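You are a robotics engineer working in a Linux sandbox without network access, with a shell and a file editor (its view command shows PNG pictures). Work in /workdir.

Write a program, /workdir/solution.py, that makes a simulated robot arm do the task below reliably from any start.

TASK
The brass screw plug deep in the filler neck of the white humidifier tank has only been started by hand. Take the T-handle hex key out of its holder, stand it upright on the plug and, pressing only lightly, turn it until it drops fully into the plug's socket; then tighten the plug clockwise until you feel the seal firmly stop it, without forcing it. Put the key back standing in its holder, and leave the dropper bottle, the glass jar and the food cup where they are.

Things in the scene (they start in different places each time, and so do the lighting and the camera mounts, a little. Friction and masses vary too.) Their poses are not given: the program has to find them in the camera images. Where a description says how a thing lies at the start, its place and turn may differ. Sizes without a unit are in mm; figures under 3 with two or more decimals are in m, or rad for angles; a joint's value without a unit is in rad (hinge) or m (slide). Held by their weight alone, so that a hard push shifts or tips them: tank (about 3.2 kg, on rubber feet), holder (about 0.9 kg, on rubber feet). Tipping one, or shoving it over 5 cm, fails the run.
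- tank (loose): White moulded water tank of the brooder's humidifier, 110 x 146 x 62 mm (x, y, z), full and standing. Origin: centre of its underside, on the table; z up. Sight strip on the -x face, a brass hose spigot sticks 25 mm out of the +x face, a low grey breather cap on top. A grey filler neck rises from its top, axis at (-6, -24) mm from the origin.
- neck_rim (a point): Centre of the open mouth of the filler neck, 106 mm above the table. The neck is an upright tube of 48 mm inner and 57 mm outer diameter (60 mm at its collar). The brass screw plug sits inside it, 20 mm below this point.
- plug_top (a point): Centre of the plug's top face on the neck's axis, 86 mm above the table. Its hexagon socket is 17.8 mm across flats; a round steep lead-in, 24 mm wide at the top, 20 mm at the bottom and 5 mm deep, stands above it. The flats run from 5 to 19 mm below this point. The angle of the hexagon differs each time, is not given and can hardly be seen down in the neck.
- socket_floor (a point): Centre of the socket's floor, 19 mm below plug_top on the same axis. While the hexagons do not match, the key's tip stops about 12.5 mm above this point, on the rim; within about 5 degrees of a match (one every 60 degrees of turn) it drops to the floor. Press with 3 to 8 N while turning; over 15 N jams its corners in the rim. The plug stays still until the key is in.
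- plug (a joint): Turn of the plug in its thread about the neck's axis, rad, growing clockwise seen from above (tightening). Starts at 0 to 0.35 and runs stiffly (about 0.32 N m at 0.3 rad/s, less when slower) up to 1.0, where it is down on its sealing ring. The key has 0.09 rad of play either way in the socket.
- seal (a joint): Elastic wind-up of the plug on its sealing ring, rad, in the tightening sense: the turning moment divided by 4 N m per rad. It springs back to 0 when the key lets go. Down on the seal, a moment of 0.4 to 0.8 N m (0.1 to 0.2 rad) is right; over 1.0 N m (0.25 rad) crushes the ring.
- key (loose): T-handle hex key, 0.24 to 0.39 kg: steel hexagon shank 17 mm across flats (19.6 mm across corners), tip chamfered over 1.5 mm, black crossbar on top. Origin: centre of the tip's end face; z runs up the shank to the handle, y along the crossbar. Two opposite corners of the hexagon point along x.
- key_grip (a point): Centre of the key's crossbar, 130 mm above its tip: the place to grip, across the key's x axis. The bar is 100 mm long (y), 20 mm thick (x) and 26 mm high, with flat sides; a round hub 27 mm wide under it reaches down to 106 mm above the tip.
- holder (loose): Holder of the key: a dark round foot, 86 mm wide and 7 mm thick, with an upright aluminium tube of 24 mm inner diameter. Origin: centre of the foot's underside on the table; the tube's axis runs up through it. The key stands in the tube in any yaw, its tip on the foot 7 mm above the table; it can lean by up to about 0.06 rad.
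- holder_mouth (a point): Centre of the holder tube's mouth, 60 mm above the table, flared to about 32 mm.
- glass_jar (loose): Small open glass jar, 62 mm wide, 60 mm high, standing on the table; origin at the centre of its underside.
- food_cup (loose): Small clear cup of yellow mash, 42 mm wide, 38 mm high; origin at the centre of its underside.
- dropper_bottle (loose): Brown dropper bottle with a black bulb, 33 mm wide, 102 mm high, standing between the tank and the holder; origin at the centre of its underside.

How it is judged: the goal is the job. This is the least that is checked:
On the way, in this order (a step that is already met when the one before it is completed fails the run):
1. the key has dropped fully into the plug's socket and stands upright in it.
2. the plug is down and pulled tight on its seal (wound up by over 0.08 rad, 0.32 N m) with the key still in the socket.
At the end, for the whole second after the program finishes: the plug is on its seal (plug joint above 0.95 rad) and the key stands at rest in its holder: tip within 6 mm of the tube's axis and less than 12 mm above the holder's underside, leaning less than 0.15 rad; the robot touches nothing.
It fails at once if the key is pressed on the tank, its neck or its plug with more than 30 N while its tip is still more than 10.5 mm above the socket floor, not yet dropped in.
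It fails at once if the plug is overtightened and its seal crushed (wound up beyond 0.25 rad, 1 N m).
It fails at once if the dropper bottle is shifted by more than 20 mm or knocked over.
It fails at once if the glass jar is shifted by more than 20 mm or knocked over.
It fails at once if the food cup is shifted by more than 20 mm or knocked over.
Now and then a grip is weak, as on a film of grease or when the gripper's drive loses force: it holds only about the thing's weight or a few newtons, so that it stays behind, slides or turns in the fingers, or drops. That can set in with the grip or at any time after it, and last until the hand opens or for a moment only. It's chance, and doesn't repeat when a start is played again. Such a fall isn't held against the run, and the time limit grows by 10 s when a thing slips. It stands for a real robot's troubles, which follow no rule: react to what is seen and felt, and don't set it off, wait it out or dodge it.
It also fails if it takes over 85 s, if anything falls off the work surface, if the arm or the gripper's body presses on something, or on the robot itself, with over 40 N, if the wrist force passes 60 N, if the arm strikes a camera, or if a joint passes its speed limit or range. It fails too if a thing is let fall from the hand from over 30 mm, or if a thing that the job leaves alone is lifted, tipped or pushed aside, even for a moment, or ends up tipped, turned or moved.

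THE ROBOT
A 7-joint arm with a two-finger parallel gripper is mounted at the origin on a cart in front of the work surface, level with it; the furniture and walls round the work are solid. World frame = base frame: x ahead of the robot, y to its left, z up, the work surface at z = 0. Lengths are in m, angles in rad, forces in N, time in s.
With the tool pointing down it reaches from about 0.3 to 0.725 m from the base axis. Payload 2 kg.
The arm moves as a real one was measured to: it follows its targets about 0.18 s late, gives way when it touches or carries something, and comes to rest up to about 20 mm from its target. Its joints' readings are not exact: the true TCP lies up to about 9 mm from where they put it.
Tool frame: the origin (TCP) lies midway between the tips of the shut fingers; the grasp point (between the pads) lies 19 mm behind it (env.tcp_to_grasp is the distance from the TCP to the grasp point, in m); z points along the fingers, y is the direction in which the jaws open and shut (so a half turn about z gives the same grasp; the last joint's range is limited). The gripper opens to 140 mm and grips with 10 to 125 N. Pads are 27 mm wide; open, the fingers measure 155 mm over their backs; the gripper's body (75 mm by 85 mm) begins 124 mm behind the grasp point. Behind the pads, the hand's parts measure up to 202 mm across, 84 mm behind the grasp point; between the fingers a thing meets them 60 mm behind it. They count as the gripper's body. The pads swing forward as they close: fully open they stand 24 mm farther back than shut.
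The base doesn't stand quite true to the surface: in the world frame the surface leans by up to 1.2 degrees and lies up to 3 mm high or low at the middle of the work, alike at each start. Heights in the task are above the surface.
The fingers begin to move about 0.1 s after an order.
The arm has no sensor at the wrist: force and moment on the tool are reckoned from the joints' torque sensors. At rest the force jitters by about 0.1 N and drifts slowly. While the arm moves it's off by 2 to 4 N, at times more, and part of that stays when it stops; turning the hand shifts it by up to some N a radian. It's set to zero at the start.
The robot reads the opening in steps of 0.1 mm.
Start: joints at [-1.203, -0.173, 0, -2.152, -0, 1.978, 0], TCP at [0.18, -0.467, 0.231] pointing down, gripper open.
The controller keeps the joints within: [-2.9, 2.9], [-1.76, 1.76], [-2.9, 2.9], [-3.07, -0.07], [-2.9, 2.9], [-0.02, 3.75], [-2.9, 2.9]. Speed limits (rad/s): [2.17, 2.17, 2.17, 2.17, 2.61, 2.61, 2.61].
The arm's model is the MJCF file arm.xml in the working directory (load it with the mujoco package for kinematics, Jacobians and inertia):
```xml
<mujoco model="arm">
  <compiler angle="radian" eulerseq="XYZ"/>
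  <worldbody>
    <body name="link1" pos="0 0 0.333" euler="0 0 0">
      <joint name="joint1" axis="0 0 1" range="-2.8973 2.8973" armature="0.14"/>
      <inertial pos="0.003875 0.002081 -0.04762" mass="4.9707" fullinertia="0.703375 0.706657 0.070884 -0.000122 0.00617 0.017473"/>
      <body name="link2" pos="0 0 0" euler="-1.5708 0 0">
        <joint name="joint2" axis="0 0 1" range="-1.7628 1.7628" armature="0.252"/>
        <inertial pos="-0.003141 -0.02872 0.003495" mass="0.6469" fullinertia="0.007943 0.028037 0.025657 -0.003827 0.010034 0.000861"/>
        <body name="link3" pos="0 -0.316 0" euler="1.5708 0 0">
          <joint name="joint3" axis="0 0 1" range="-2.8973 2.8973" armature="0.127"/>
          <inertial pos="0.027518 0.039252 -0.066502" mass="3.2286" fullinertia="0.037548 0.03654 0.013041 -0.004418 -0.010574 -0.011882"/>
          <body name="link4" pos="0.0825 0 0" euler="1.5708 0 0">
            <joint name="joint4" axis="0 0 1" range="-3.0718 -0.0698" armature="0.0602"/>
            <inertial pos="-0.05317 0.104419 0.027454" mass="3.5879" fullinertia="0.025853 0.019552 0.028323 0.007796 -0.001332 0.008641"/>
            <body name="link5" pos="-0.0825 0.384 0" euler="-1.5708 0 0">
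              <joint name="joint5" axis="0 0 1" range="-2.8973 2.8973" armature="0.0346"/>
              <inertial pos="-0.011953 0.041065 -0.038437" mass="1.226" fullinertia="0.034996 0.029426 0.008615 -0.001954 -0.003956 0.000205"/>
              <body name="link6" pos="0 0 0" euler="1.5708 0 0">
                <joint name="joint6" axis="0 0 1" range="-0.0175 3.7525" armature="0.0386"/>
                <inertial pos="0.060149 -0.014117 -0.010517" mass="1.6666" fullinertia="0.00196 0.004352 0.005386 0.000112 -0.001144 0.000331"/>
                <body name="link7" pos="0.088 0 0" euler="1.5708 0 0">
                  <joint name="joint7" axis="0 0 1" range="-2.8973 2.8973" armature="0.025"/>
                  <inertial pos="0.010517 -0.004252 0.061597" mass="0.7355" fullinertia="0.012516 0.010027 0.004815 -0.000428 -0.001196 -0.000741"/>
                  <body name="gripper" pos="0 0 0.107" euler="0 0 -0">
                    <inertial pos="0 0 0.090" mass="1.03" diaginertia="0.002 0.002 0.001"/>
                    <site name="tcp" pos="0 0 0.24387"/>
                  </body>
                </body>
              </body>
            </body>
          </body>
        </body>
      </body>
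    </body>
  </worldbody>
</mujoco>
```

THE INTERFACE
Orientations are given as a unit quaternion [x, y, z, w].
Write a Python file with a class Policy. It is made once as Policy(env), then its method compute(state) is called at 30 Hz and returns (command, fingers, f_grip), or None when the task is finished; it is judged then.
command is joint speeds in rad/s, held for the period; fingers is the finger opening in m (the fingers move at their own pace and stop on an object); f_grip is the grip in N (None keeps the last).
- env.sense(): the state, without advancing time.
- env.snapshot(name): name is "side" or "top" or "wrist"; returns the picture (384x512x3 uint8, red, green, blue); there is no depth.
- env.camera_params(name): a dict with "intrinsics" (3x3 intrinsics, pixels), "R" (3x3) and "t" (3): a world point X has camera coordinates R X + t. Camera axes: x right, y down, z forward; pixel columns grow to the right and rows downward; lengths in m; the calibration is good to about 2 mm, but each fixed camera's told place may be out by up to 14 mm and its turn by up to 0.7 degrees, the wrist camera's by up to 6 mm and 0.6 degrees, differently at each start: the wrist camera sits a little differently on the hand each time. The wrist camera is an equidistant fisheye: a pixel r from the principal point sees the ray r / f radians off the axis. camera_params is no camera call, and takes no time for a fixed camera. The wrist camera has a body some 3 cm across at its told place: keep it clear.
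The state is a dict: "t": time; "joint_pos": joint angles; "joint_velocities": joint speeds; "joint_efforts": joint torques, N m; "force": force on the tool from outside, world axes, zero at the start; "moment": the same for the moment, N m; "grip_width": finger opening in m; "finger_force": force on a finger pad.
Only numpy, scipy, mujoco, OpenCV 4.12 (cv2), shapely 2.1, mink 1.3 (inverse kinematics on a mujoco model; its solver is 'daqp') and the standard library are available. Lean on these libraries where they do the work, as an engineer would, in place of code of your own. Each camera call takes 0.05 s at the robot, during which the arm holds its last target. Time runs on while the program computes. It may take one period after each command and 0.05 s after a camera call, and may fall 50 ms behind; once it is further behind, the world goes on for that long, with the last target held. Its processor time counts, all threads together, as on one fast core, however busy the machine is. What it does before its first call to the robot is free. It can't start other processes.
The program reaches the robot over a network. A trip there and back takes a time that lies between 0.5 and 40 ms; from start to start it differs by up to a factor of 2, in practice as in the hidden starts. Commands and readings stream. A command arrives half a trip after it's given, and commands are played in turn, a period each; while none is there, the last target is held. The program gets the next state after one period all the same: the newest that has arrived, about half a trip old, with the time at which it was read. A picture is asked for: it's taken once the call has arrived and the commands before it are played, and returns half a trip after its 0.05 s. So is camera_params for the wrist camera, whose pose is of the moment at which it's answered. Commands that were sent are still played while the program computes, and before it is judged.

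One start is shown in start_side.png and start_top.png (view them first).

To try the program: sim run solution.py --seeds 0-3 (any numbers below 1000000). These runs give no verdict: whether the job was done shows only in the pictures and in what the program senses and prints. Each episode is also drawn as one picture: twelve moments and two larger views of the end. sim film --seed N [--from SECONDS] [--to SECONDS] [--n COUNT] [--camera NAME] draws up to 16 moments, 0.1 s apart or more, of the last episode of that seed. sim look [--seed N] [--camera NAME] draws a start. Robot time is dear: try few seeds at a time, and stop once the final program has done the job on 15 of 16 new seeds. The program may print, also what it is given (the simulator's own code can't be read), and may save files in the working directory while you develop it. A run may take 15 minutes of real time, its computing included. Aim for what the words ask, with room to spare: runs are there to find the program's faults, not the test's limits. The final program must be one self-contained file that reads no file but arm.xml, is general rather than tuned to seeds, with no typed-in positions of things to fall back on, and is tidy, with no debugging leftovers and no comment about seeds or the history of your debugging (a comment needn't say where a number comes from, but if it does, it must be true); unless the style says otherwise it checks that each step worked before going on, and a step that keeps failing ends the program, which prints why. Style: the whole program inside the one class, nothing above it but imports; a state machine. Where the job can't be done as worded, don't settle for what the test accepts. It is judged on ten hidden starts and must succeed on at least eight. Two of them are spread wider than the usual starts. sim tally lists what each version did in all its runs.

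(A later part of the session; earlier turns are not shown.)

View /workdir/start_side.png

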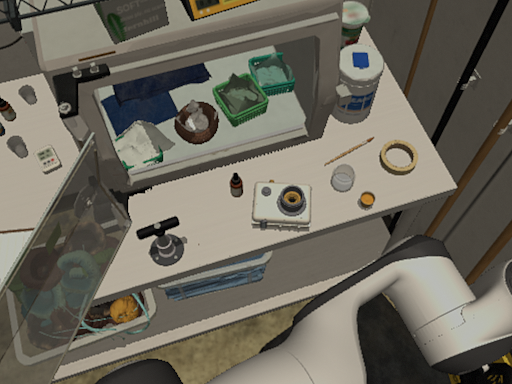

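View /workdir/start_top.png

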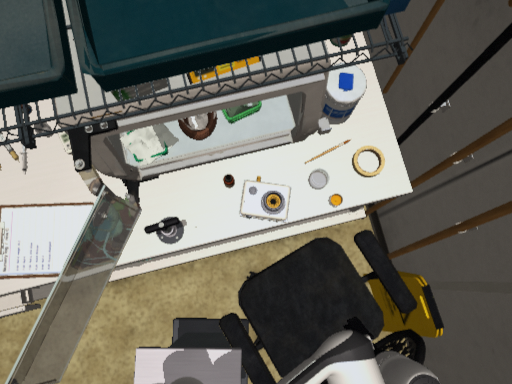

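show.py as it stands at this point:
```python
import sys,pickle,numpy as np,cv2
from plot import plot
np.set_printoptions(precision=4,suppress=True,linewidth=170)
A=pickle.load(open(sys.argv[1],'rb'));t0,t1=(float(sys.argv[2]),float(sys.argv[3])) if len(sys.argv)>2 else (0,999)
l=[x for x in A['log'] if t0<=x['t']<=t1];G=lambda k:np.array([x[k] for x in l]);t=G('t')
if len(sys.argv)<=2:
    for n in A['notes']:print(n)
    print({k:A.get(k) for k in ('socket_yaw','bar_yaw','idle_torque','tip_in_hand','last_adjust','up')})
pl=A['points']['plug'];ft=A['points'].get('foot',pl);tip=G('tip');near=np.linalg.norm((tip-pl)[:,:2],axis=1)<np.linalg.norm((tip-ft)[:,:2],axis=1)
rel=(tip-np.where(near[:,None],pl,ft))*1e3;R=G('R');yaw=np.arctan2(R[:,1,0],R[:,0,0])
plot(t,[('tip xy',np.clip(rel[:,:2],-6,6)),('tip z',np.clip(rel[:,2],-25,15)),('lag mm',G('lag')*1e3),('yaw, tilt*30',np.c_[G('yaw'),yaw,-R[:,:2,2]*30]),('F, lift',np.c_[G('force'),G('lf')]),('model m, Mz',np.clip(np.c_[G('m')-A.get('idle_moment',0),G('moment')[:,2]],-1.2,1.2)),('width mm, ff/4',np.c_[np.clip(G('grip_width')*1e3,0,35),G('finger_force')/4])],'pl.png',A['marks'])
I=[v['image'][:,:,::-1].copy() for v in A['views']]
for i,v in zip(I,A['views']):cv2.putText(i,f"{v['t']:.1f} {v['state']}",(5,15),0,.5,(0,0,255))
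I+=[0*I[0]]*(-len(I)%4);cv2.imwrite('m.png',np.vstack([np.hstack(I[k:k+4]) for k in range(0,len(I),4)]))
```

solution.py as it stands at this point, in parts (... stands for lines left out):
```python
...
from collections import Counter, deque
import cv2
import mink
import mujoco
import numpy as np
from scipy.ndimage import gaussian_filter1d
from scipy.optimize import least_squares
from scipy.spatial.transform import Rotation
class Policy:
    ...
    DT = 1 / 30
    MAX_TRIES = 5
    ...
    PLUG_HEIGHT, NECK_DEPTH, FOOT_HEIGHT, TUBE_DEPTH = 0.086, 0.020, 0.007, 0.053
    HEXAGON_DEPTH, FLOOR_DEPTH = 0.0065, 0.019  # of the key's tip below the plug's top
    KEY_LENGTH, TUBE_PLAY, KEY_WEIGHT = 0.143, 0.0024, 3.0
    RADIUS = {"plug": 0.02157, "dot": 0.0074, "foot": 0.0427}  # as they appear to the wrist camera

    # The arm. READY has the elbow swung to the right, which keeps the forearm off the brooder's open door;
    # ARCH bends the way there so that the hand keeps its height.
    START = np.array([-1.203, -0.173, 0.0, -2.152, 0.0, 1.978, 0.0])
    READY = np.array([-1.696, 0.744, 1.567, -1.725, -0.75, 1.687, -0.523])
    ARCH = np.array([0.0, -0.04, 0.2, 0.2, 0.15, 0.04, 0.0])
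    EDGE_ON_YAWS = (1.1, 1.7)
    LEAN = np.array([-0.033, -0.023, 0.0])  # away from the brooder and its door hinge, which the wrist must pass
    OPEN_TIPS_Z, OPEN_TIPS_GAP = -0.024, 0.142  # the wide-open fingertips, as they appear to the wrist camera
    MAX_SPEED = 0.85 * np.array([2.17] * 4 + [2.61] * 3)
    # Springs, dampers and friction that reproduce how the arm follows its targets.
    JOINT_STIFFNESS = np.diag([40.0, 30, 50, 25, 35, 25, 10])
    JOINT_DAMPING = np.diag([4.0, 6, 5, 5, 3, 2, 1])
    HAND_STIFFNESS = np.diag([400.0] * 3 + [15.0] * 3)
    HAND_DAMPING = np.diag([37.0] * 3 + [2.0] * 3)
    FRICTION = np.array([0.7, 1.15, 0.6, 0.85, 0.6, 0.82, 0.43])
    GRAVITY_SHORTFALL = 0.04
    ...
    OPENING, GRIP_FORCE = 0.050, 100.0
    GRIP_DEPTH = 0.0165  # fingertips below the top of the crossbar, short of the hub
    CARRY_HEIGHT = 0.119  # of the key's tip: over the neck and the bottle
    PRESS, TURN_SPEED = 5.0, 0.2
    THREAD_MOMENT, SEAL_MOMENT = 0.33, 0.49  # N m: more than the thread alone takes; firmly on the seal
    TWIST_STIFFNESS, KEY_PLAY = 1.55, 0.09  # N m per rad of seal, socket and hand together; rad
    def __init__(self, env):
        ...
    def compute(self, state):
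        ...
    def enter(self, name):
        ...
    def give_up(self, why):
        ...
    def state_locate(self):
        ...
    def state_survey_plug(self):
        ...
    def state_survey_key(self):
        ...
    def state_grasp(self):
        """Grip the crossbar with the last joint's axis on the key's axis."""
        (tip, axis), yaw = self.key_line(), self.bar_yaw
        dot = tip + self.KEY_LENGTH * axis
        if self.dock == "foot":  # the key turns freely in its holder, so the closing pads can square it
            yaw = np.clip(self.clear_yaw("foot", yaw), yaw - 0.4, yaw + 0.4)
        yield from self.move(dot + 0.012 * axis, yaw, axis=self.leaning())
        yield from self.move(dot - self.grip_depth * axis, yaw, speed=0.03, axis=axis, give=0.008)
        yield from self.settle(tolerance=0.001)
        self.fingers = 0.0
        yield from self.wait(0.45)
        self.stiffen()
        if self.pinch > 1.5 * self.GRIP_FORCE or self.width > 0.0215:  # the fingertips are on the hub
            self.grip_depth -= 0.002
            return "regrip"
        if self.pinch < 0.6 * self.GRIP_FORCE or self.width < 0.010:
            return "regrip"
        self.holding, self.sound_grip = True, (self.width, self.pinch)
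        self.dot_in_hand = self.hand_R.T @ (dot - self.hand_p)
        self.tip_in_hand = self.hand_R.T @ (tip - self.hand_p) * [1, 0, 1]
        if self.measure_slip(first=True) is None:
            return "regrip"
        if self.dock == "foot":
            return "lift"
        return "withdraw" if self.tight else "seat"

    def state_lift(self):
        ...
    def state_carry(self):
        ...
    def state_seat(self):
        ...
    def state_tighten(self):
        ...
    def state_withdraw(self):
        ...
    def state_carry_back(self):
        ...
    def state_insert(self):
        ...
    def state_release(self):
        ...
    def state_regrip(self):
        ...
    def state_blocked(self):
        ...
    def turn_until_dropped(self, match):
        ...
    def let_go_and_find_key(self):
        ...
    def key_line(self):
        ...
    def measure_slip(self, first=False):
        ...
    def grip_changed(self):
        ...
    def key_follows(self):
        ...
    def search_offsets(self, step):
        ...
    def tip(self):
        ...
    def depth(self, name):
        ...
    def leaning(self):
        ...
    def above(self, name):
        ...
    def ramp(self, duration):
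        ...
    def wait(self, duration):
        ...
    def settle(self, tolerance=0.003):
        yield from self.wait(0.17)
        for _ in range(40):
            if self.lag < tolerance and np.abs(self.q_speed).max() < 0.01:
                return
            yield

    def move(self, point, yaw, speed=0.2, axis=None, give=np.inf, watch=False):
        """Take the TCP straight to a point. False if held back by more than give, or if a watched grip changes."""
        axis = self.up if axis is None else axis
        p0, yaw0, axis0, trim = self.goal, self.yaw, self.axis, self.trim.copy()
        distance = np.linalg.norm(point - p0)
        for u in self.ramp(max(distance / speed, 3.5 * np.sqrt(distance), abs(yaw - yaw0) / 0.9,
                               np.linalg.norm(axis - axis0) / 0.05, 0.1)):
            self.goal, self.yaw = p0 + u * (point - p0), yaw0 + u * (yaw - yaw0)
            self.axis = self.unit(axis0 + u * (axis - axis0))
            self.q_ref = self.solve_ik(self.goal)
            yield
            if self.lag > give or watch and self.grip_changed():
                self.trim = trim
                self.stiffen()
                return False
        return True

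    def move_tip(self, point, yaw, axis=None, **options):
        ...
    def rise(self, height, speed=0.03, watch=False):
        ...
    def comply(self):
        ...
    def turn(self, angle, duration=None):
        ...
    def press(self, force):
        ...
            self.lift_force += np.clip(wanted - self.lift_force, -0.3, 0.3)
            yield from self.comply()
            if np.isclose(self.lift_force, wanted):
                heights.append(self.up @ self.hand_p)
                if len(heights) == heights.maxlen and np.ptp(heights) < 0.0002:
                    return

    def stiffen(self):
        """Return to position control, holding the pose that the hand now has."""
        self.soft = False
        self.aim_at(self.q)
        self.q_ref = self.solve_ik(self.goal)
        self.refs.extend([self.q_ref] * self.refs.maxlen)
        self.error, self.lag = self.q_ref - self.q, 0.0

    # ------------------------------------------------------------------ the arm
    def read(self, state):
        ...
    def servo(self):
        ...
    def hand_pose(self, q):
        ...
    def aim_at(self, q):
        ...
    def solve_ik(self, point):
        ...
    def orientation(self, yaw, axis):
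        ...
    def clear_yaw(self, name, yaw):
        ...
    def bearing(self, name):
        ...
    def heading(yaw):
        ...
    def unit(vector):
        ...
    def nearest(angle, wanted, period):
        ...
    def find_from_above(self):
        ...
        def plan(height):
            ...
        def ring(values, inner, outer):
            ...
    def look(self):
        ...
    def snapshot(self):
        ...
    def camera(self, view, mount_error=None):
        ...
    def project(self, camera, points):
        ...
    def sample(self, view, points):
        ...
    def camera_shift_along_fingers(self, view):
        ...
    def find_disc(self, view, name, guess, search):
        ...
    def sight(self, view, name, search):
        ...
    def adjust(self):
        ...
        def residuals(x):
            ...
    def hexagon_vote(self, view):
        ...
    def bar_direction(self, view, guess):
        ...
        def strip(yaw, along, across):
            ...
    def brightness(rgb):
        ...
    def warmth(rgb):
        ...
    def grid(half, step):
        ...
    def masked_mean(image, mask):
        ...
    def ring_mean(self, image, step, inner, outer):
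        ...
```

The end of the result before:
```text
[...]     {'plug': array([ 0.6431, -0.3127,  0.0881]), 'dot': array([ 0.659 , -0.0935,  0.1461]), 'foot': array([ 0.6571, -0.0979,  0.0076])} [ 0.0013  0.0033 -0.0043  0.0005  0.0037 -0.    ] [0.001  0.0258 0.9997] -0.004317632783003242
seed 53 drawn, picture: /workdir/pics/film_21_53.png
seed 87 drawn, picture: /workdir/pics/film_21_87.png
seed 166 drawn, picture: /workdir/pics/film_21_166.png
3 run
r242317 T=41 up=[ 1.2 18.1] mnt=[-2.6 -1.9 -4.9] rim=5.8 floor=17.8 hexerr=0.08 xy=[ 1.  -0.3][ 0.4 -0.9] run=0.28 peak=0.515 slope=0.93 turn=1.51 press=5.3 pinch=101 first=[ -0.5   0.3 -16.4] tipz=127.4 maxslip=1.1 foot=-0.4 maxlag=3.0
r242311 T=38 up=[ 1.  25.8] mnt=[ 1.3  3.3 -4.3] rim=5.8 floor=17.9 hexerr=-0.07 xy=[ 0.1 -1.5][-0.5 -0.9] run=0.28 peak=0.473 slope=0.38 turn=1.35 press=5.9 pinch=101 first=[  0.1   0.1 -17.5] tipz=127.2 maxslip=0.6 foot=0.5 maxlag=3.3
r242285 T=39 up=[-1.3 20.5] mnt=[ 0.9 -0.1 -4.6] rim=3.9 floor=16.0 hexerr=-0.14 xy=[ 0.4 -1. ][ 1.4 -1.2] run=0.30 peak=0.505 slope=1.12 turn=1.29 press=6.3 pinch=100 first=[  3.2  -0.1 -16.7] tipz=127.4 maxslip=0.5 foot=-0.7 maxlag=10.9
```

```bash
cd /workdir; python show.py d/r242285_5364.pkl 8 40
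```

View /workdir/pl.png

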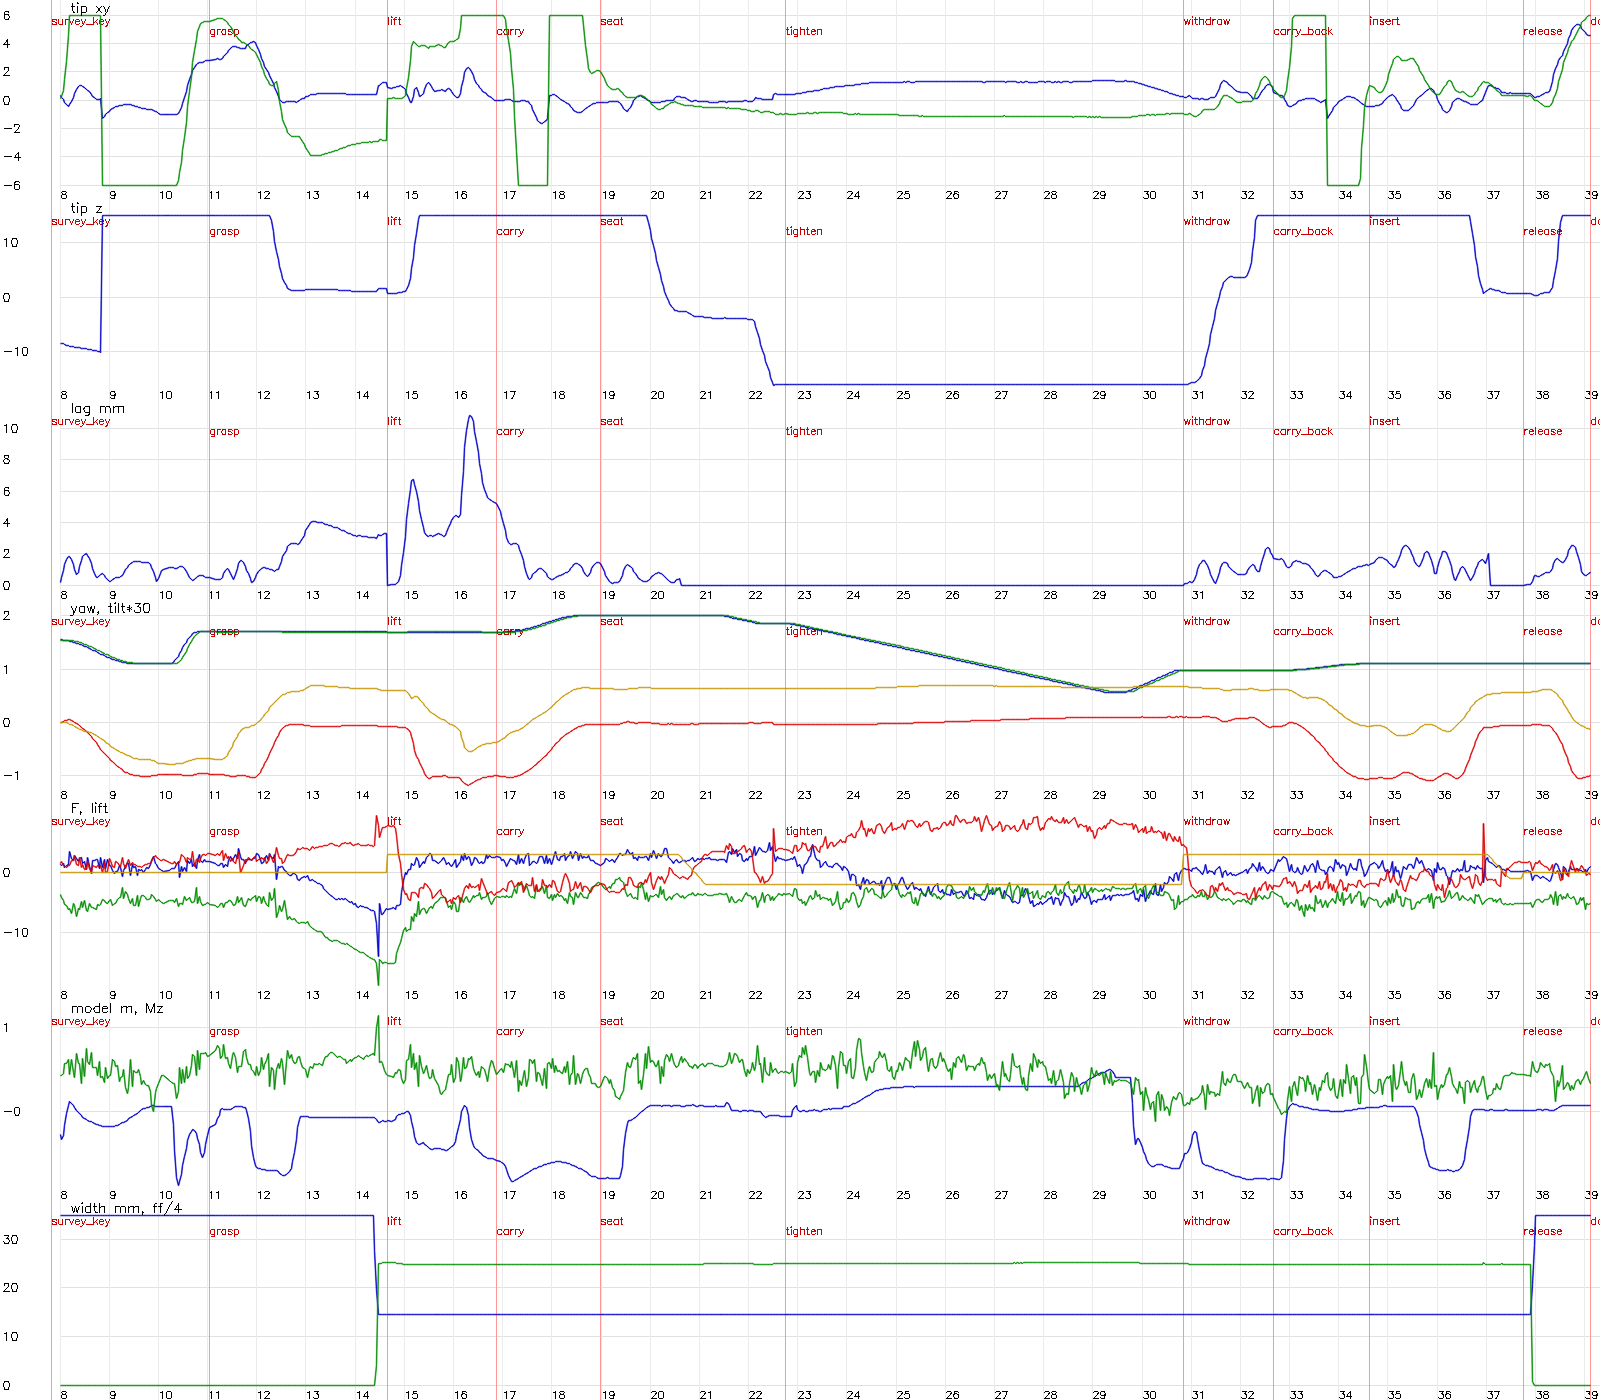

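```bash
cd /workdir; python - <<'E'
s=open('solution.py').read()
def rep(a,b):
    global s
    assert s.count(a)==1,(s.count(a),a); s=s.replace(a,b)
rep("EDGE_ON_YAWS = (1.1, 1.7)","EDGE_ON_YAWS = (1.1, 1.4)")
rep("yaw - 0.4, yaw + 0.4)","yaw - 0.45, yaw + 0.45)")
rep('''        yield from self.move(dot - self.grip_depth * axis, yaw, speed=0.03''','''        trim = self.trim.copy()
        yield from self.move(dot - self.grip_depth * axis, yaw, speed=0.03''')
rep('''        yield from self.wait(0.45)
        self.stiffen()
''','''        yield from self.wait(0.45)
        self.stiffen(trim)
''')
rep('''                self.trim = trim
                self.stiffen()
''','''                self.stiffen(trim)
''')
rep('''    def stiffen(self):
        """Return to position control, holding the pose that the hand now has."""
        self.soft = False
''','''    def stiffen(self, trim=None):
        """Hold the pose that the hand now has; an earlier trim undoes what has wound up against a contact."""
        self.soft, self.trim = False, self.trim if trim is None else trim
''')
rep("        for _ in range(40):\n            if self.lag < tol","        for _ in range(24):\n            if self.lag < tol")
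open('solution.py','w').write(s)
E
cat > inj1.txt <<'E'
Dev=Policy
class Policy(Dev):
    # fault injection: key slips out of the fingers above the neck, and stays behind on the first withdrawal
    def compute(s,st):
        r=super().compute(st)
        if r is None: return r
        if s.holding and s.state=='seat' and s.tries['seat']==1 and s.depth('plug')>-0.02 or s.state=='withdraw' and s.tries['withdraw']==1 and s.depth('plug')<0.012:
            s.hit=getattr(s,'hit',0)+1
            return r[0],0.023,10
        return r
    def read(s,st):
        super().read(st)
        if s.holding and s.pinch<1 and s.width>0.02: s.width=0.0
E
cat > inj2.txt <<'E'
Dev=Policy
class Policy(Dev):
    # fault injection: wrong tip offset and wrong hexagon angle
    def state_carry(s):
        s.tip_in_hand=s.tip_in_hand+[0.0065,0,0];s.socket_yaw+=0.4
        return (yield from super().state_carry())
E
python mkdev.py inj1.txt && cp dev.py dev1.py && python mkdev.py inj2.txt && cp dev.py dev2.py && sim run dev1.py --seeds 28 && sim run dev2.py --seeds 18; n=0; for f in $(ls -t d/r*.pkl | head -2); do python show.py $f 11 90; cp pl.png pl_$((++n)).png; done
```

View /workdir/pl_1.png

View /workdir/pl_2.png

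```text
seed 28: ran (22.78 s, 0.53 s of it while the program computed)
  peaks (forces smoothed over 0.04 s; joint_speed as a share of its limit): {'wrist_N': 3.54, 'joint_speed': 0.73}
  printed:
    The grip is not sound; taking the key anew.
    Stopped in state 'regrip': the key has fallen and stands neither in its holder nor on the plug.
    /workdir/d/r243507_5466.pkl [(0, 'locate'), (4.4, 'survey_plug'), (8.8, 'survey_key'), (11.9, 'grasp'), (14.2, 'lift'), (16.3, 'carry'), (18.4, 'seat'), (19.4, 'regrip'), (21.4, 'done')]
    {'plug': array([ 0.6254, -0.2055,  0.0862]), 'dot': array([0.5283, 0.0401, 0.1486]), 'foot': array([0.5271, 0.0369, 0.0053])} [ 0.0035 -0.0007 -0.0032  0.003   0.0063 -0.0024] [0.0079 0.0224 0.9997] -0.0031478430563449565
seed 28 drawn, picture: /workdir/pics/film_22_28.png
1 run
seed 18: ran (51.5 s, 0.57 s of it while the program computed)
  peaks (forces smoothed over 0.04 s; joint_speed as a share of its limit): {'wrist_N': 7.21, 'joint_speed': 0.73}
  printed:
    The plug is on its seal: 0.49 N m.
    Done: the key stands in its holder.
    /workdir/d/r245192_5486.pkl [(0, 'locate'), (3.6, 'survey_plug'), (8.1, 'survey_key'), (11.3, 'grasp'), (13.6, 'lift'), (15.7, 'carry'), (17.9, 'seat'), (33.8, 'tighten'), (41.7, 'withdraw'), (43.6, 'carry_back'), (45.6, 'insert'), (48.7, 'release'), (50.0, 'done')]
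    {'plug': array([ 0.5975, -0.2422,  0.0853]), 'dot': array([0.5471, 0.0696, 0.1487]), 'foot': array([0.5475, 0.0676, 0.0048])} [-0.0022  0.0015  0.0025  0.0011 -0.0013 -0.001 ] [0.0013 0.022  0.9998] 0.0025039233775248685
seed 18 drawn, picture: /workdir/pics/film_23_18.png
1 run
```

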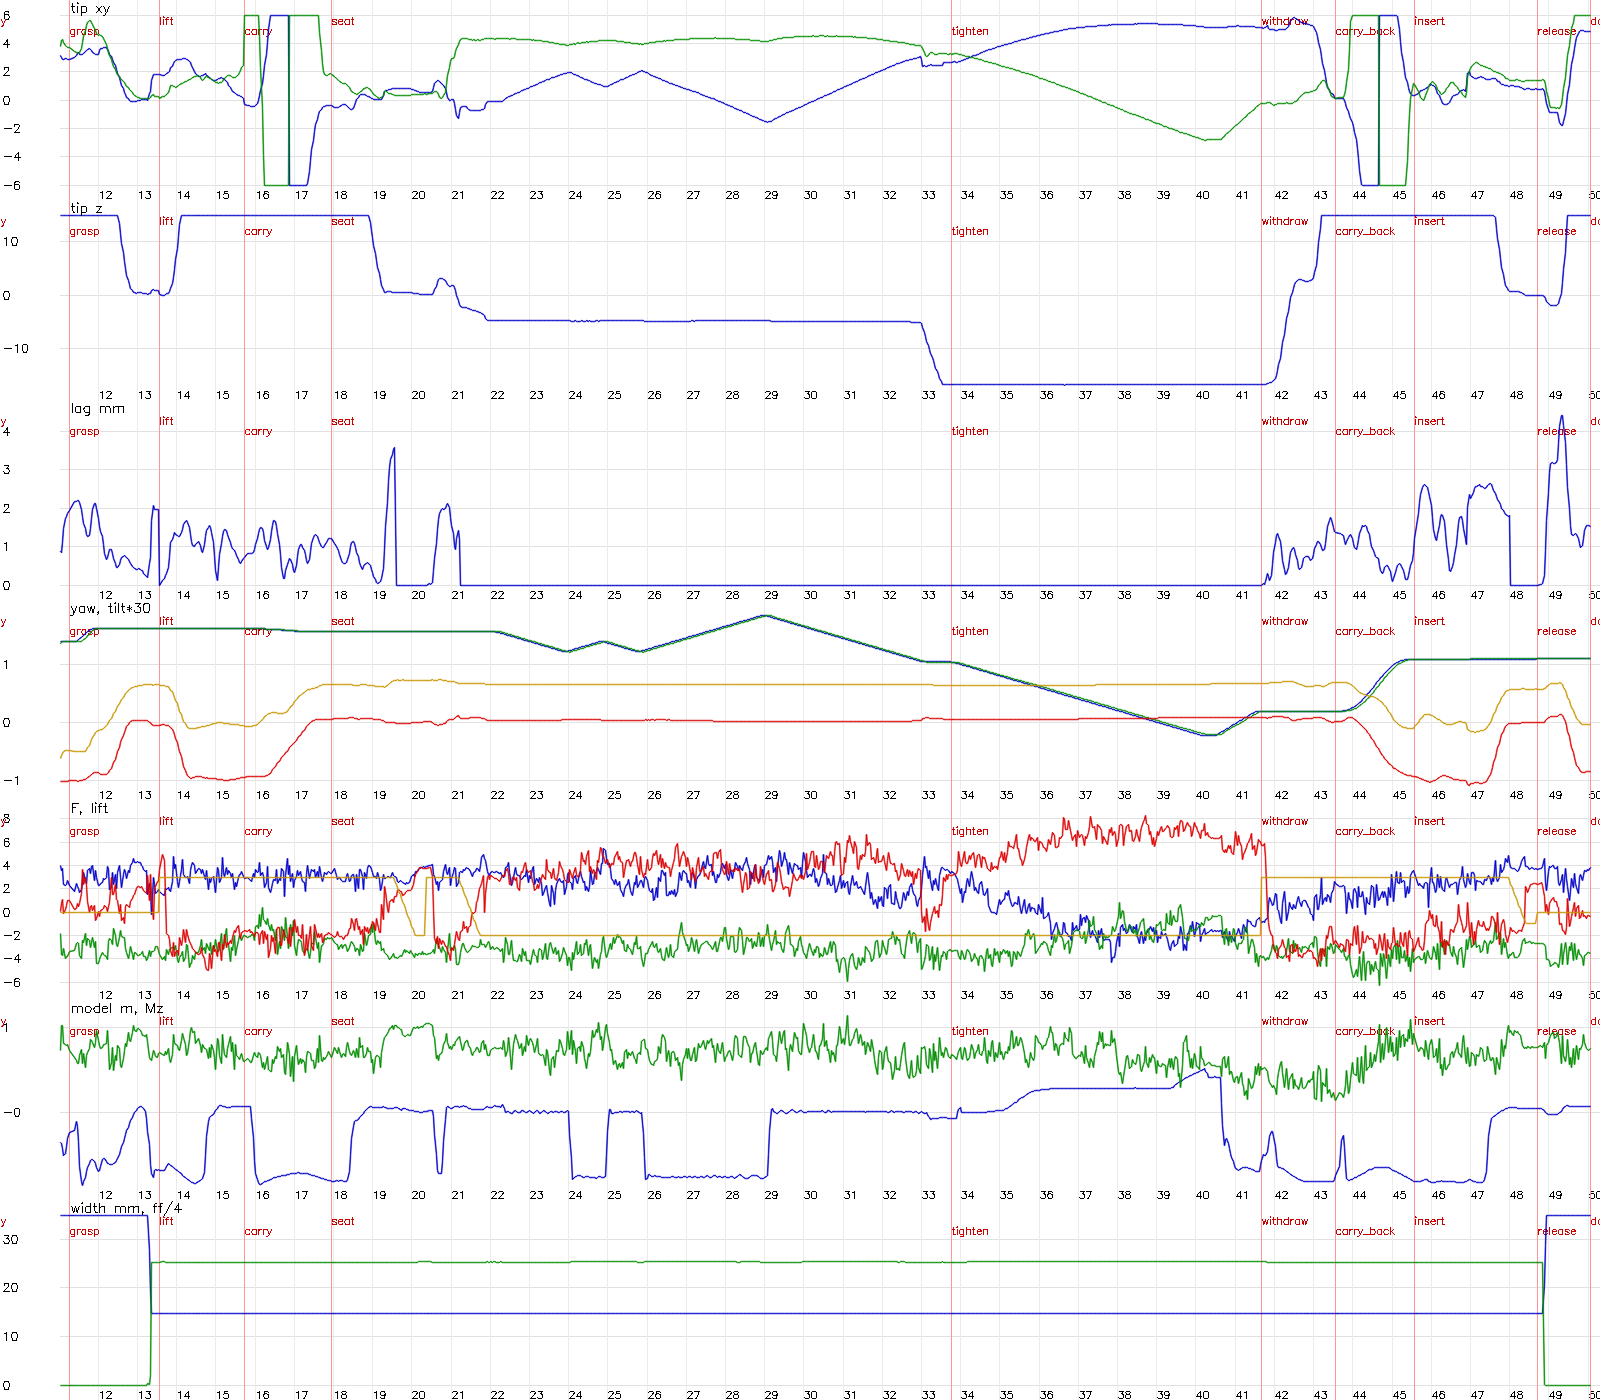

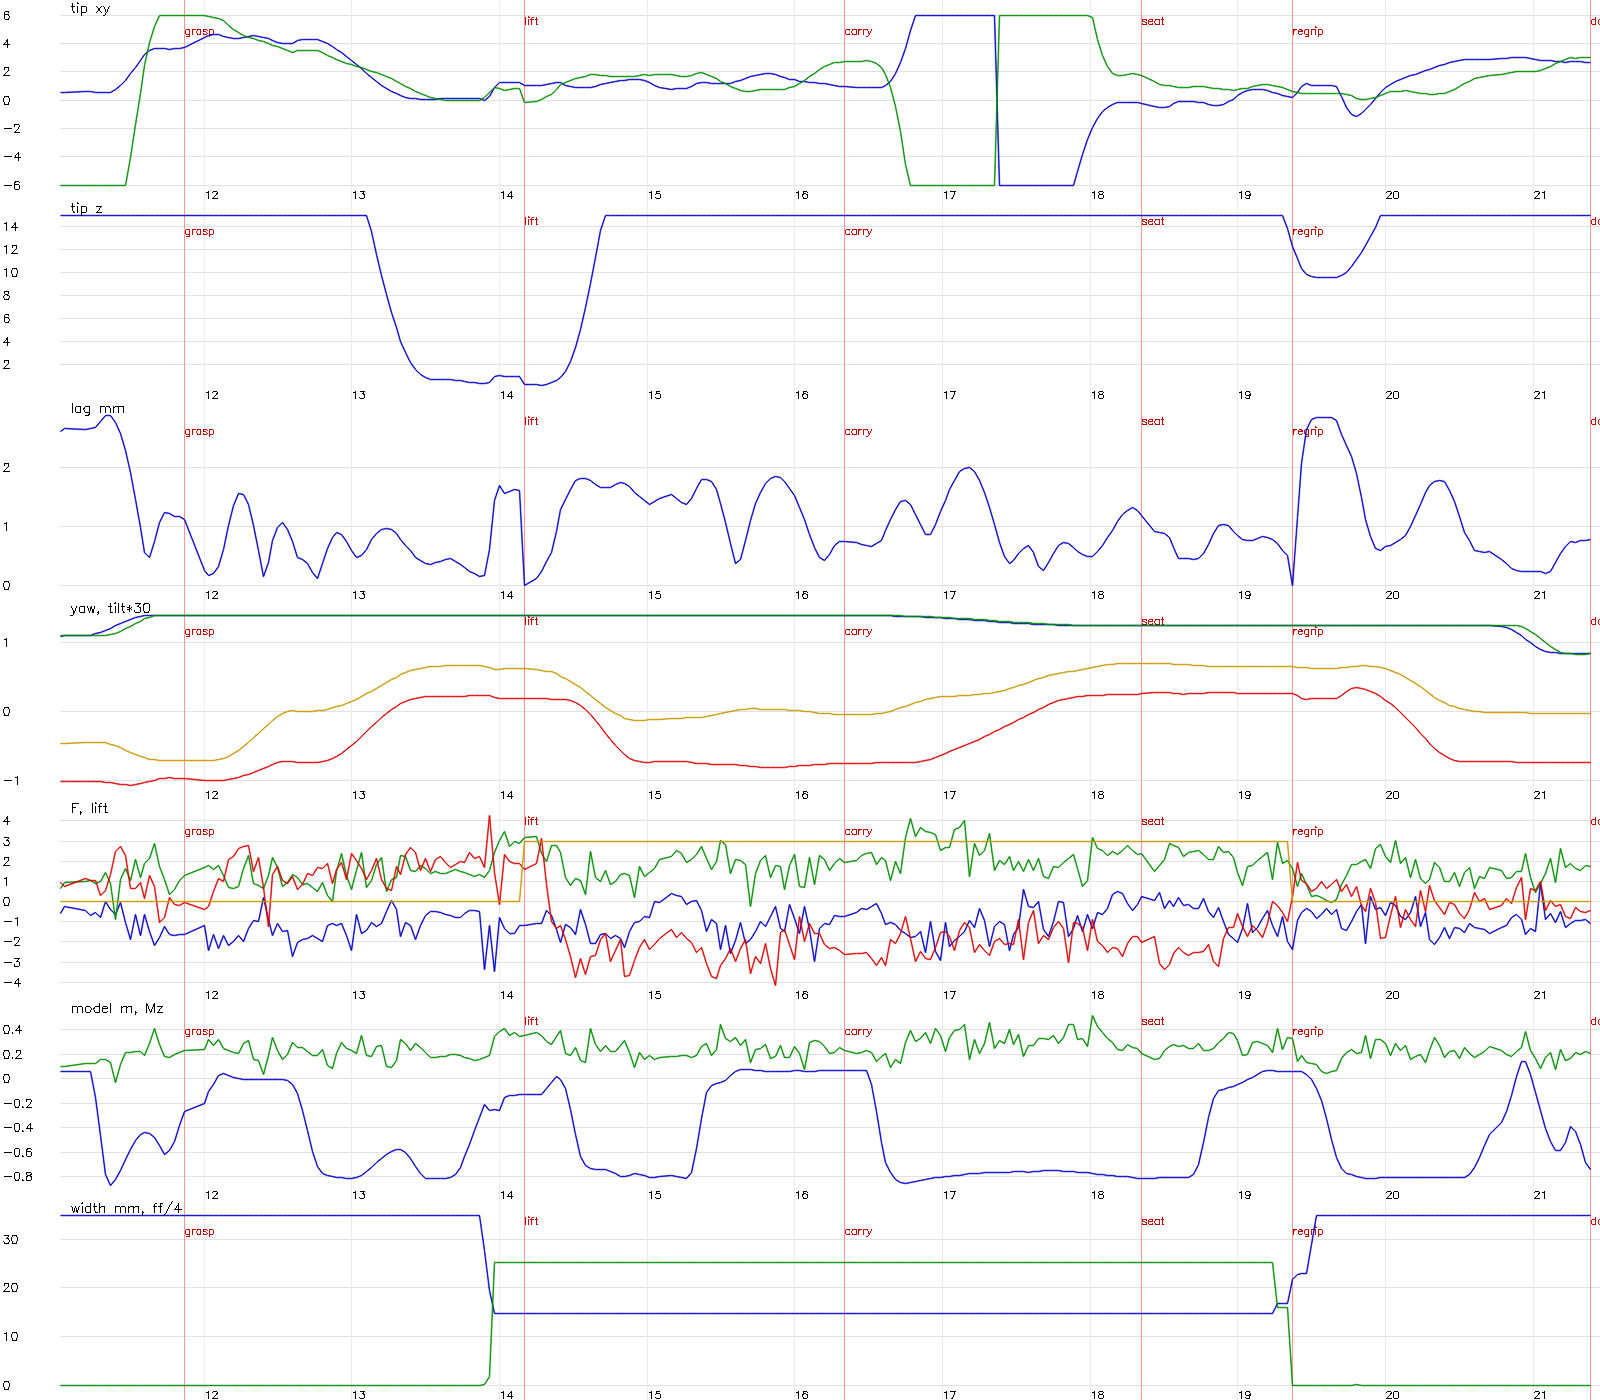

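```bash
cd /workdir; sim film --seed 28 --from 19.2 --to 21.5 --n 16 --camera wrist; python show.py d/r243507_5466.pkl | tail -6; ls -t pics | head -1
```

View /workdir/pics/film_22_28.png

```text
picture: /workdir/pics/part_8_28.png
(18.4, ('dot', array([ 0.627 , -0.2006,  0.264 ]), np.float64(0.0074), np.float64(1.0), 1.49), array([ 0.627 , -0.2006,  0.264 ]))
('slip', np.float64(5.740301756205394e-05), array([-0.0007,  0.0007, -0.0174]), array([-0.001 ,  0.    ,  0.1272]))
(20.7, ('dot', array([ 0.6512, -0.1995,  0.2164]), np.float64(0.00727), np.float64(0.4), 0.58), None)
(21.4, ('dot', array([ 0.617 , -0.1775,  0.2164]), np.float64(0.00794), np.float64(0.47), 0.62), None)
{'socket_yaw': -0.047090416153271995, 'bar_yaw': np.float64(1.658062789394613), 'idle_torque': np.float64(0.4282919541822447), 'tip_in_hand': array([-0.001 ,  0.    ,  0.1272]), 'last_adjust': array([ 1.1717, -0.228 , -0.0295,  0.6006,  1.2541, -0.4879, -0.1441, -0.1694,  0.0202, -0.2984,  0.4447,  0.0425,  0.1919, -0.25  ,  0.2148,  0.0481,  0.3818,  0.5466,
        1.0887, -0.0535, -0.6778,  0.3791,  0.1329, -0.0418, -0.9959, -0.2437, -0.0051, -0.3104, -0.2286, -0.0512]), 'up': array([0.0079, 0.0224, 0.9997])}
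part_8_28.png
```

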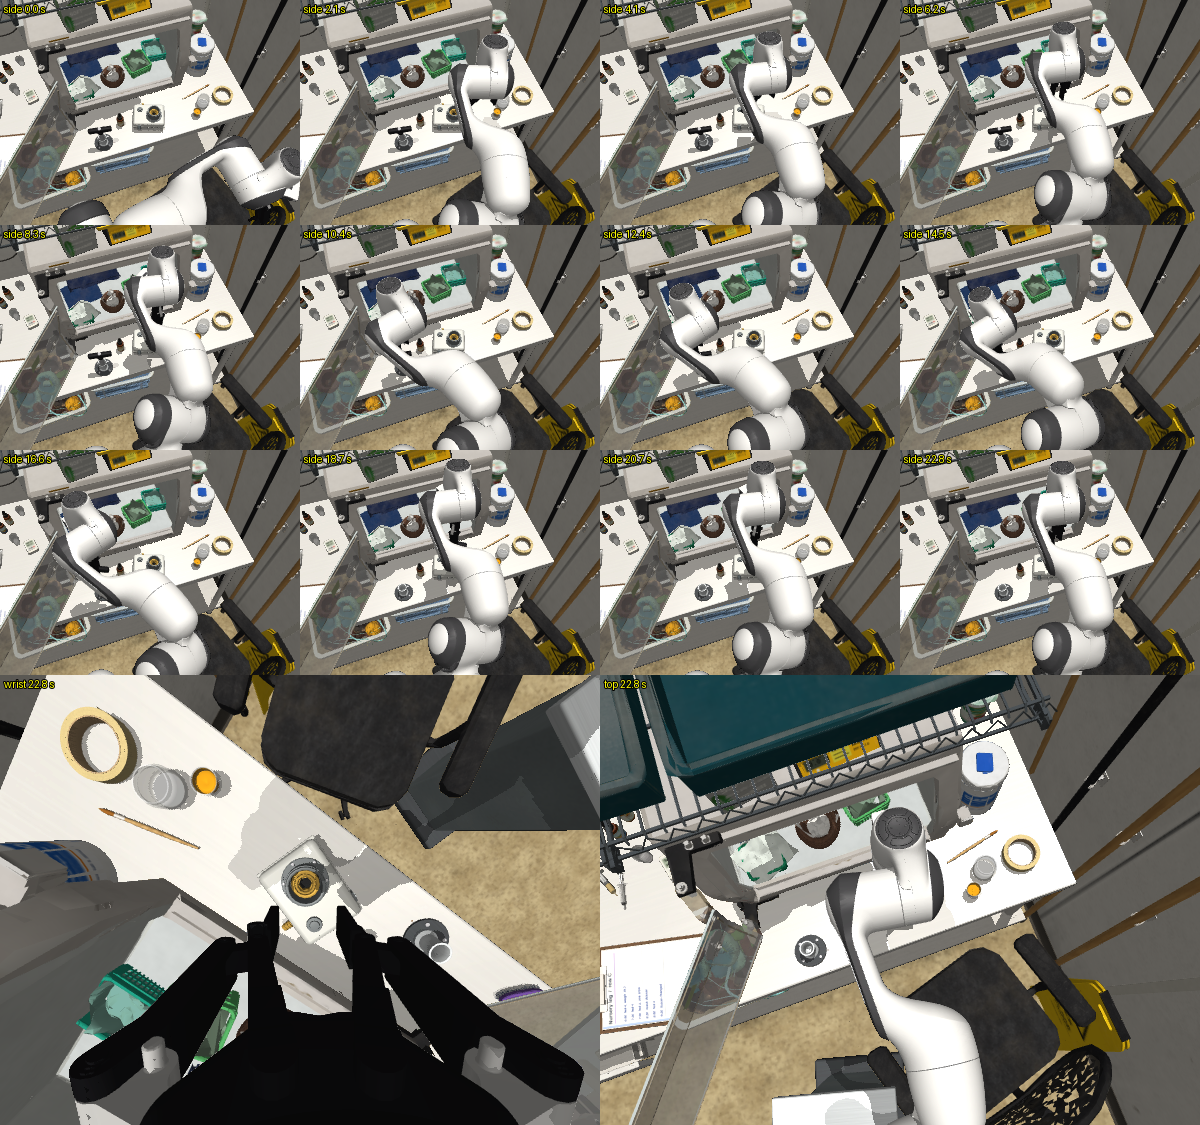

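View /workdir/pics/part_8_28.png

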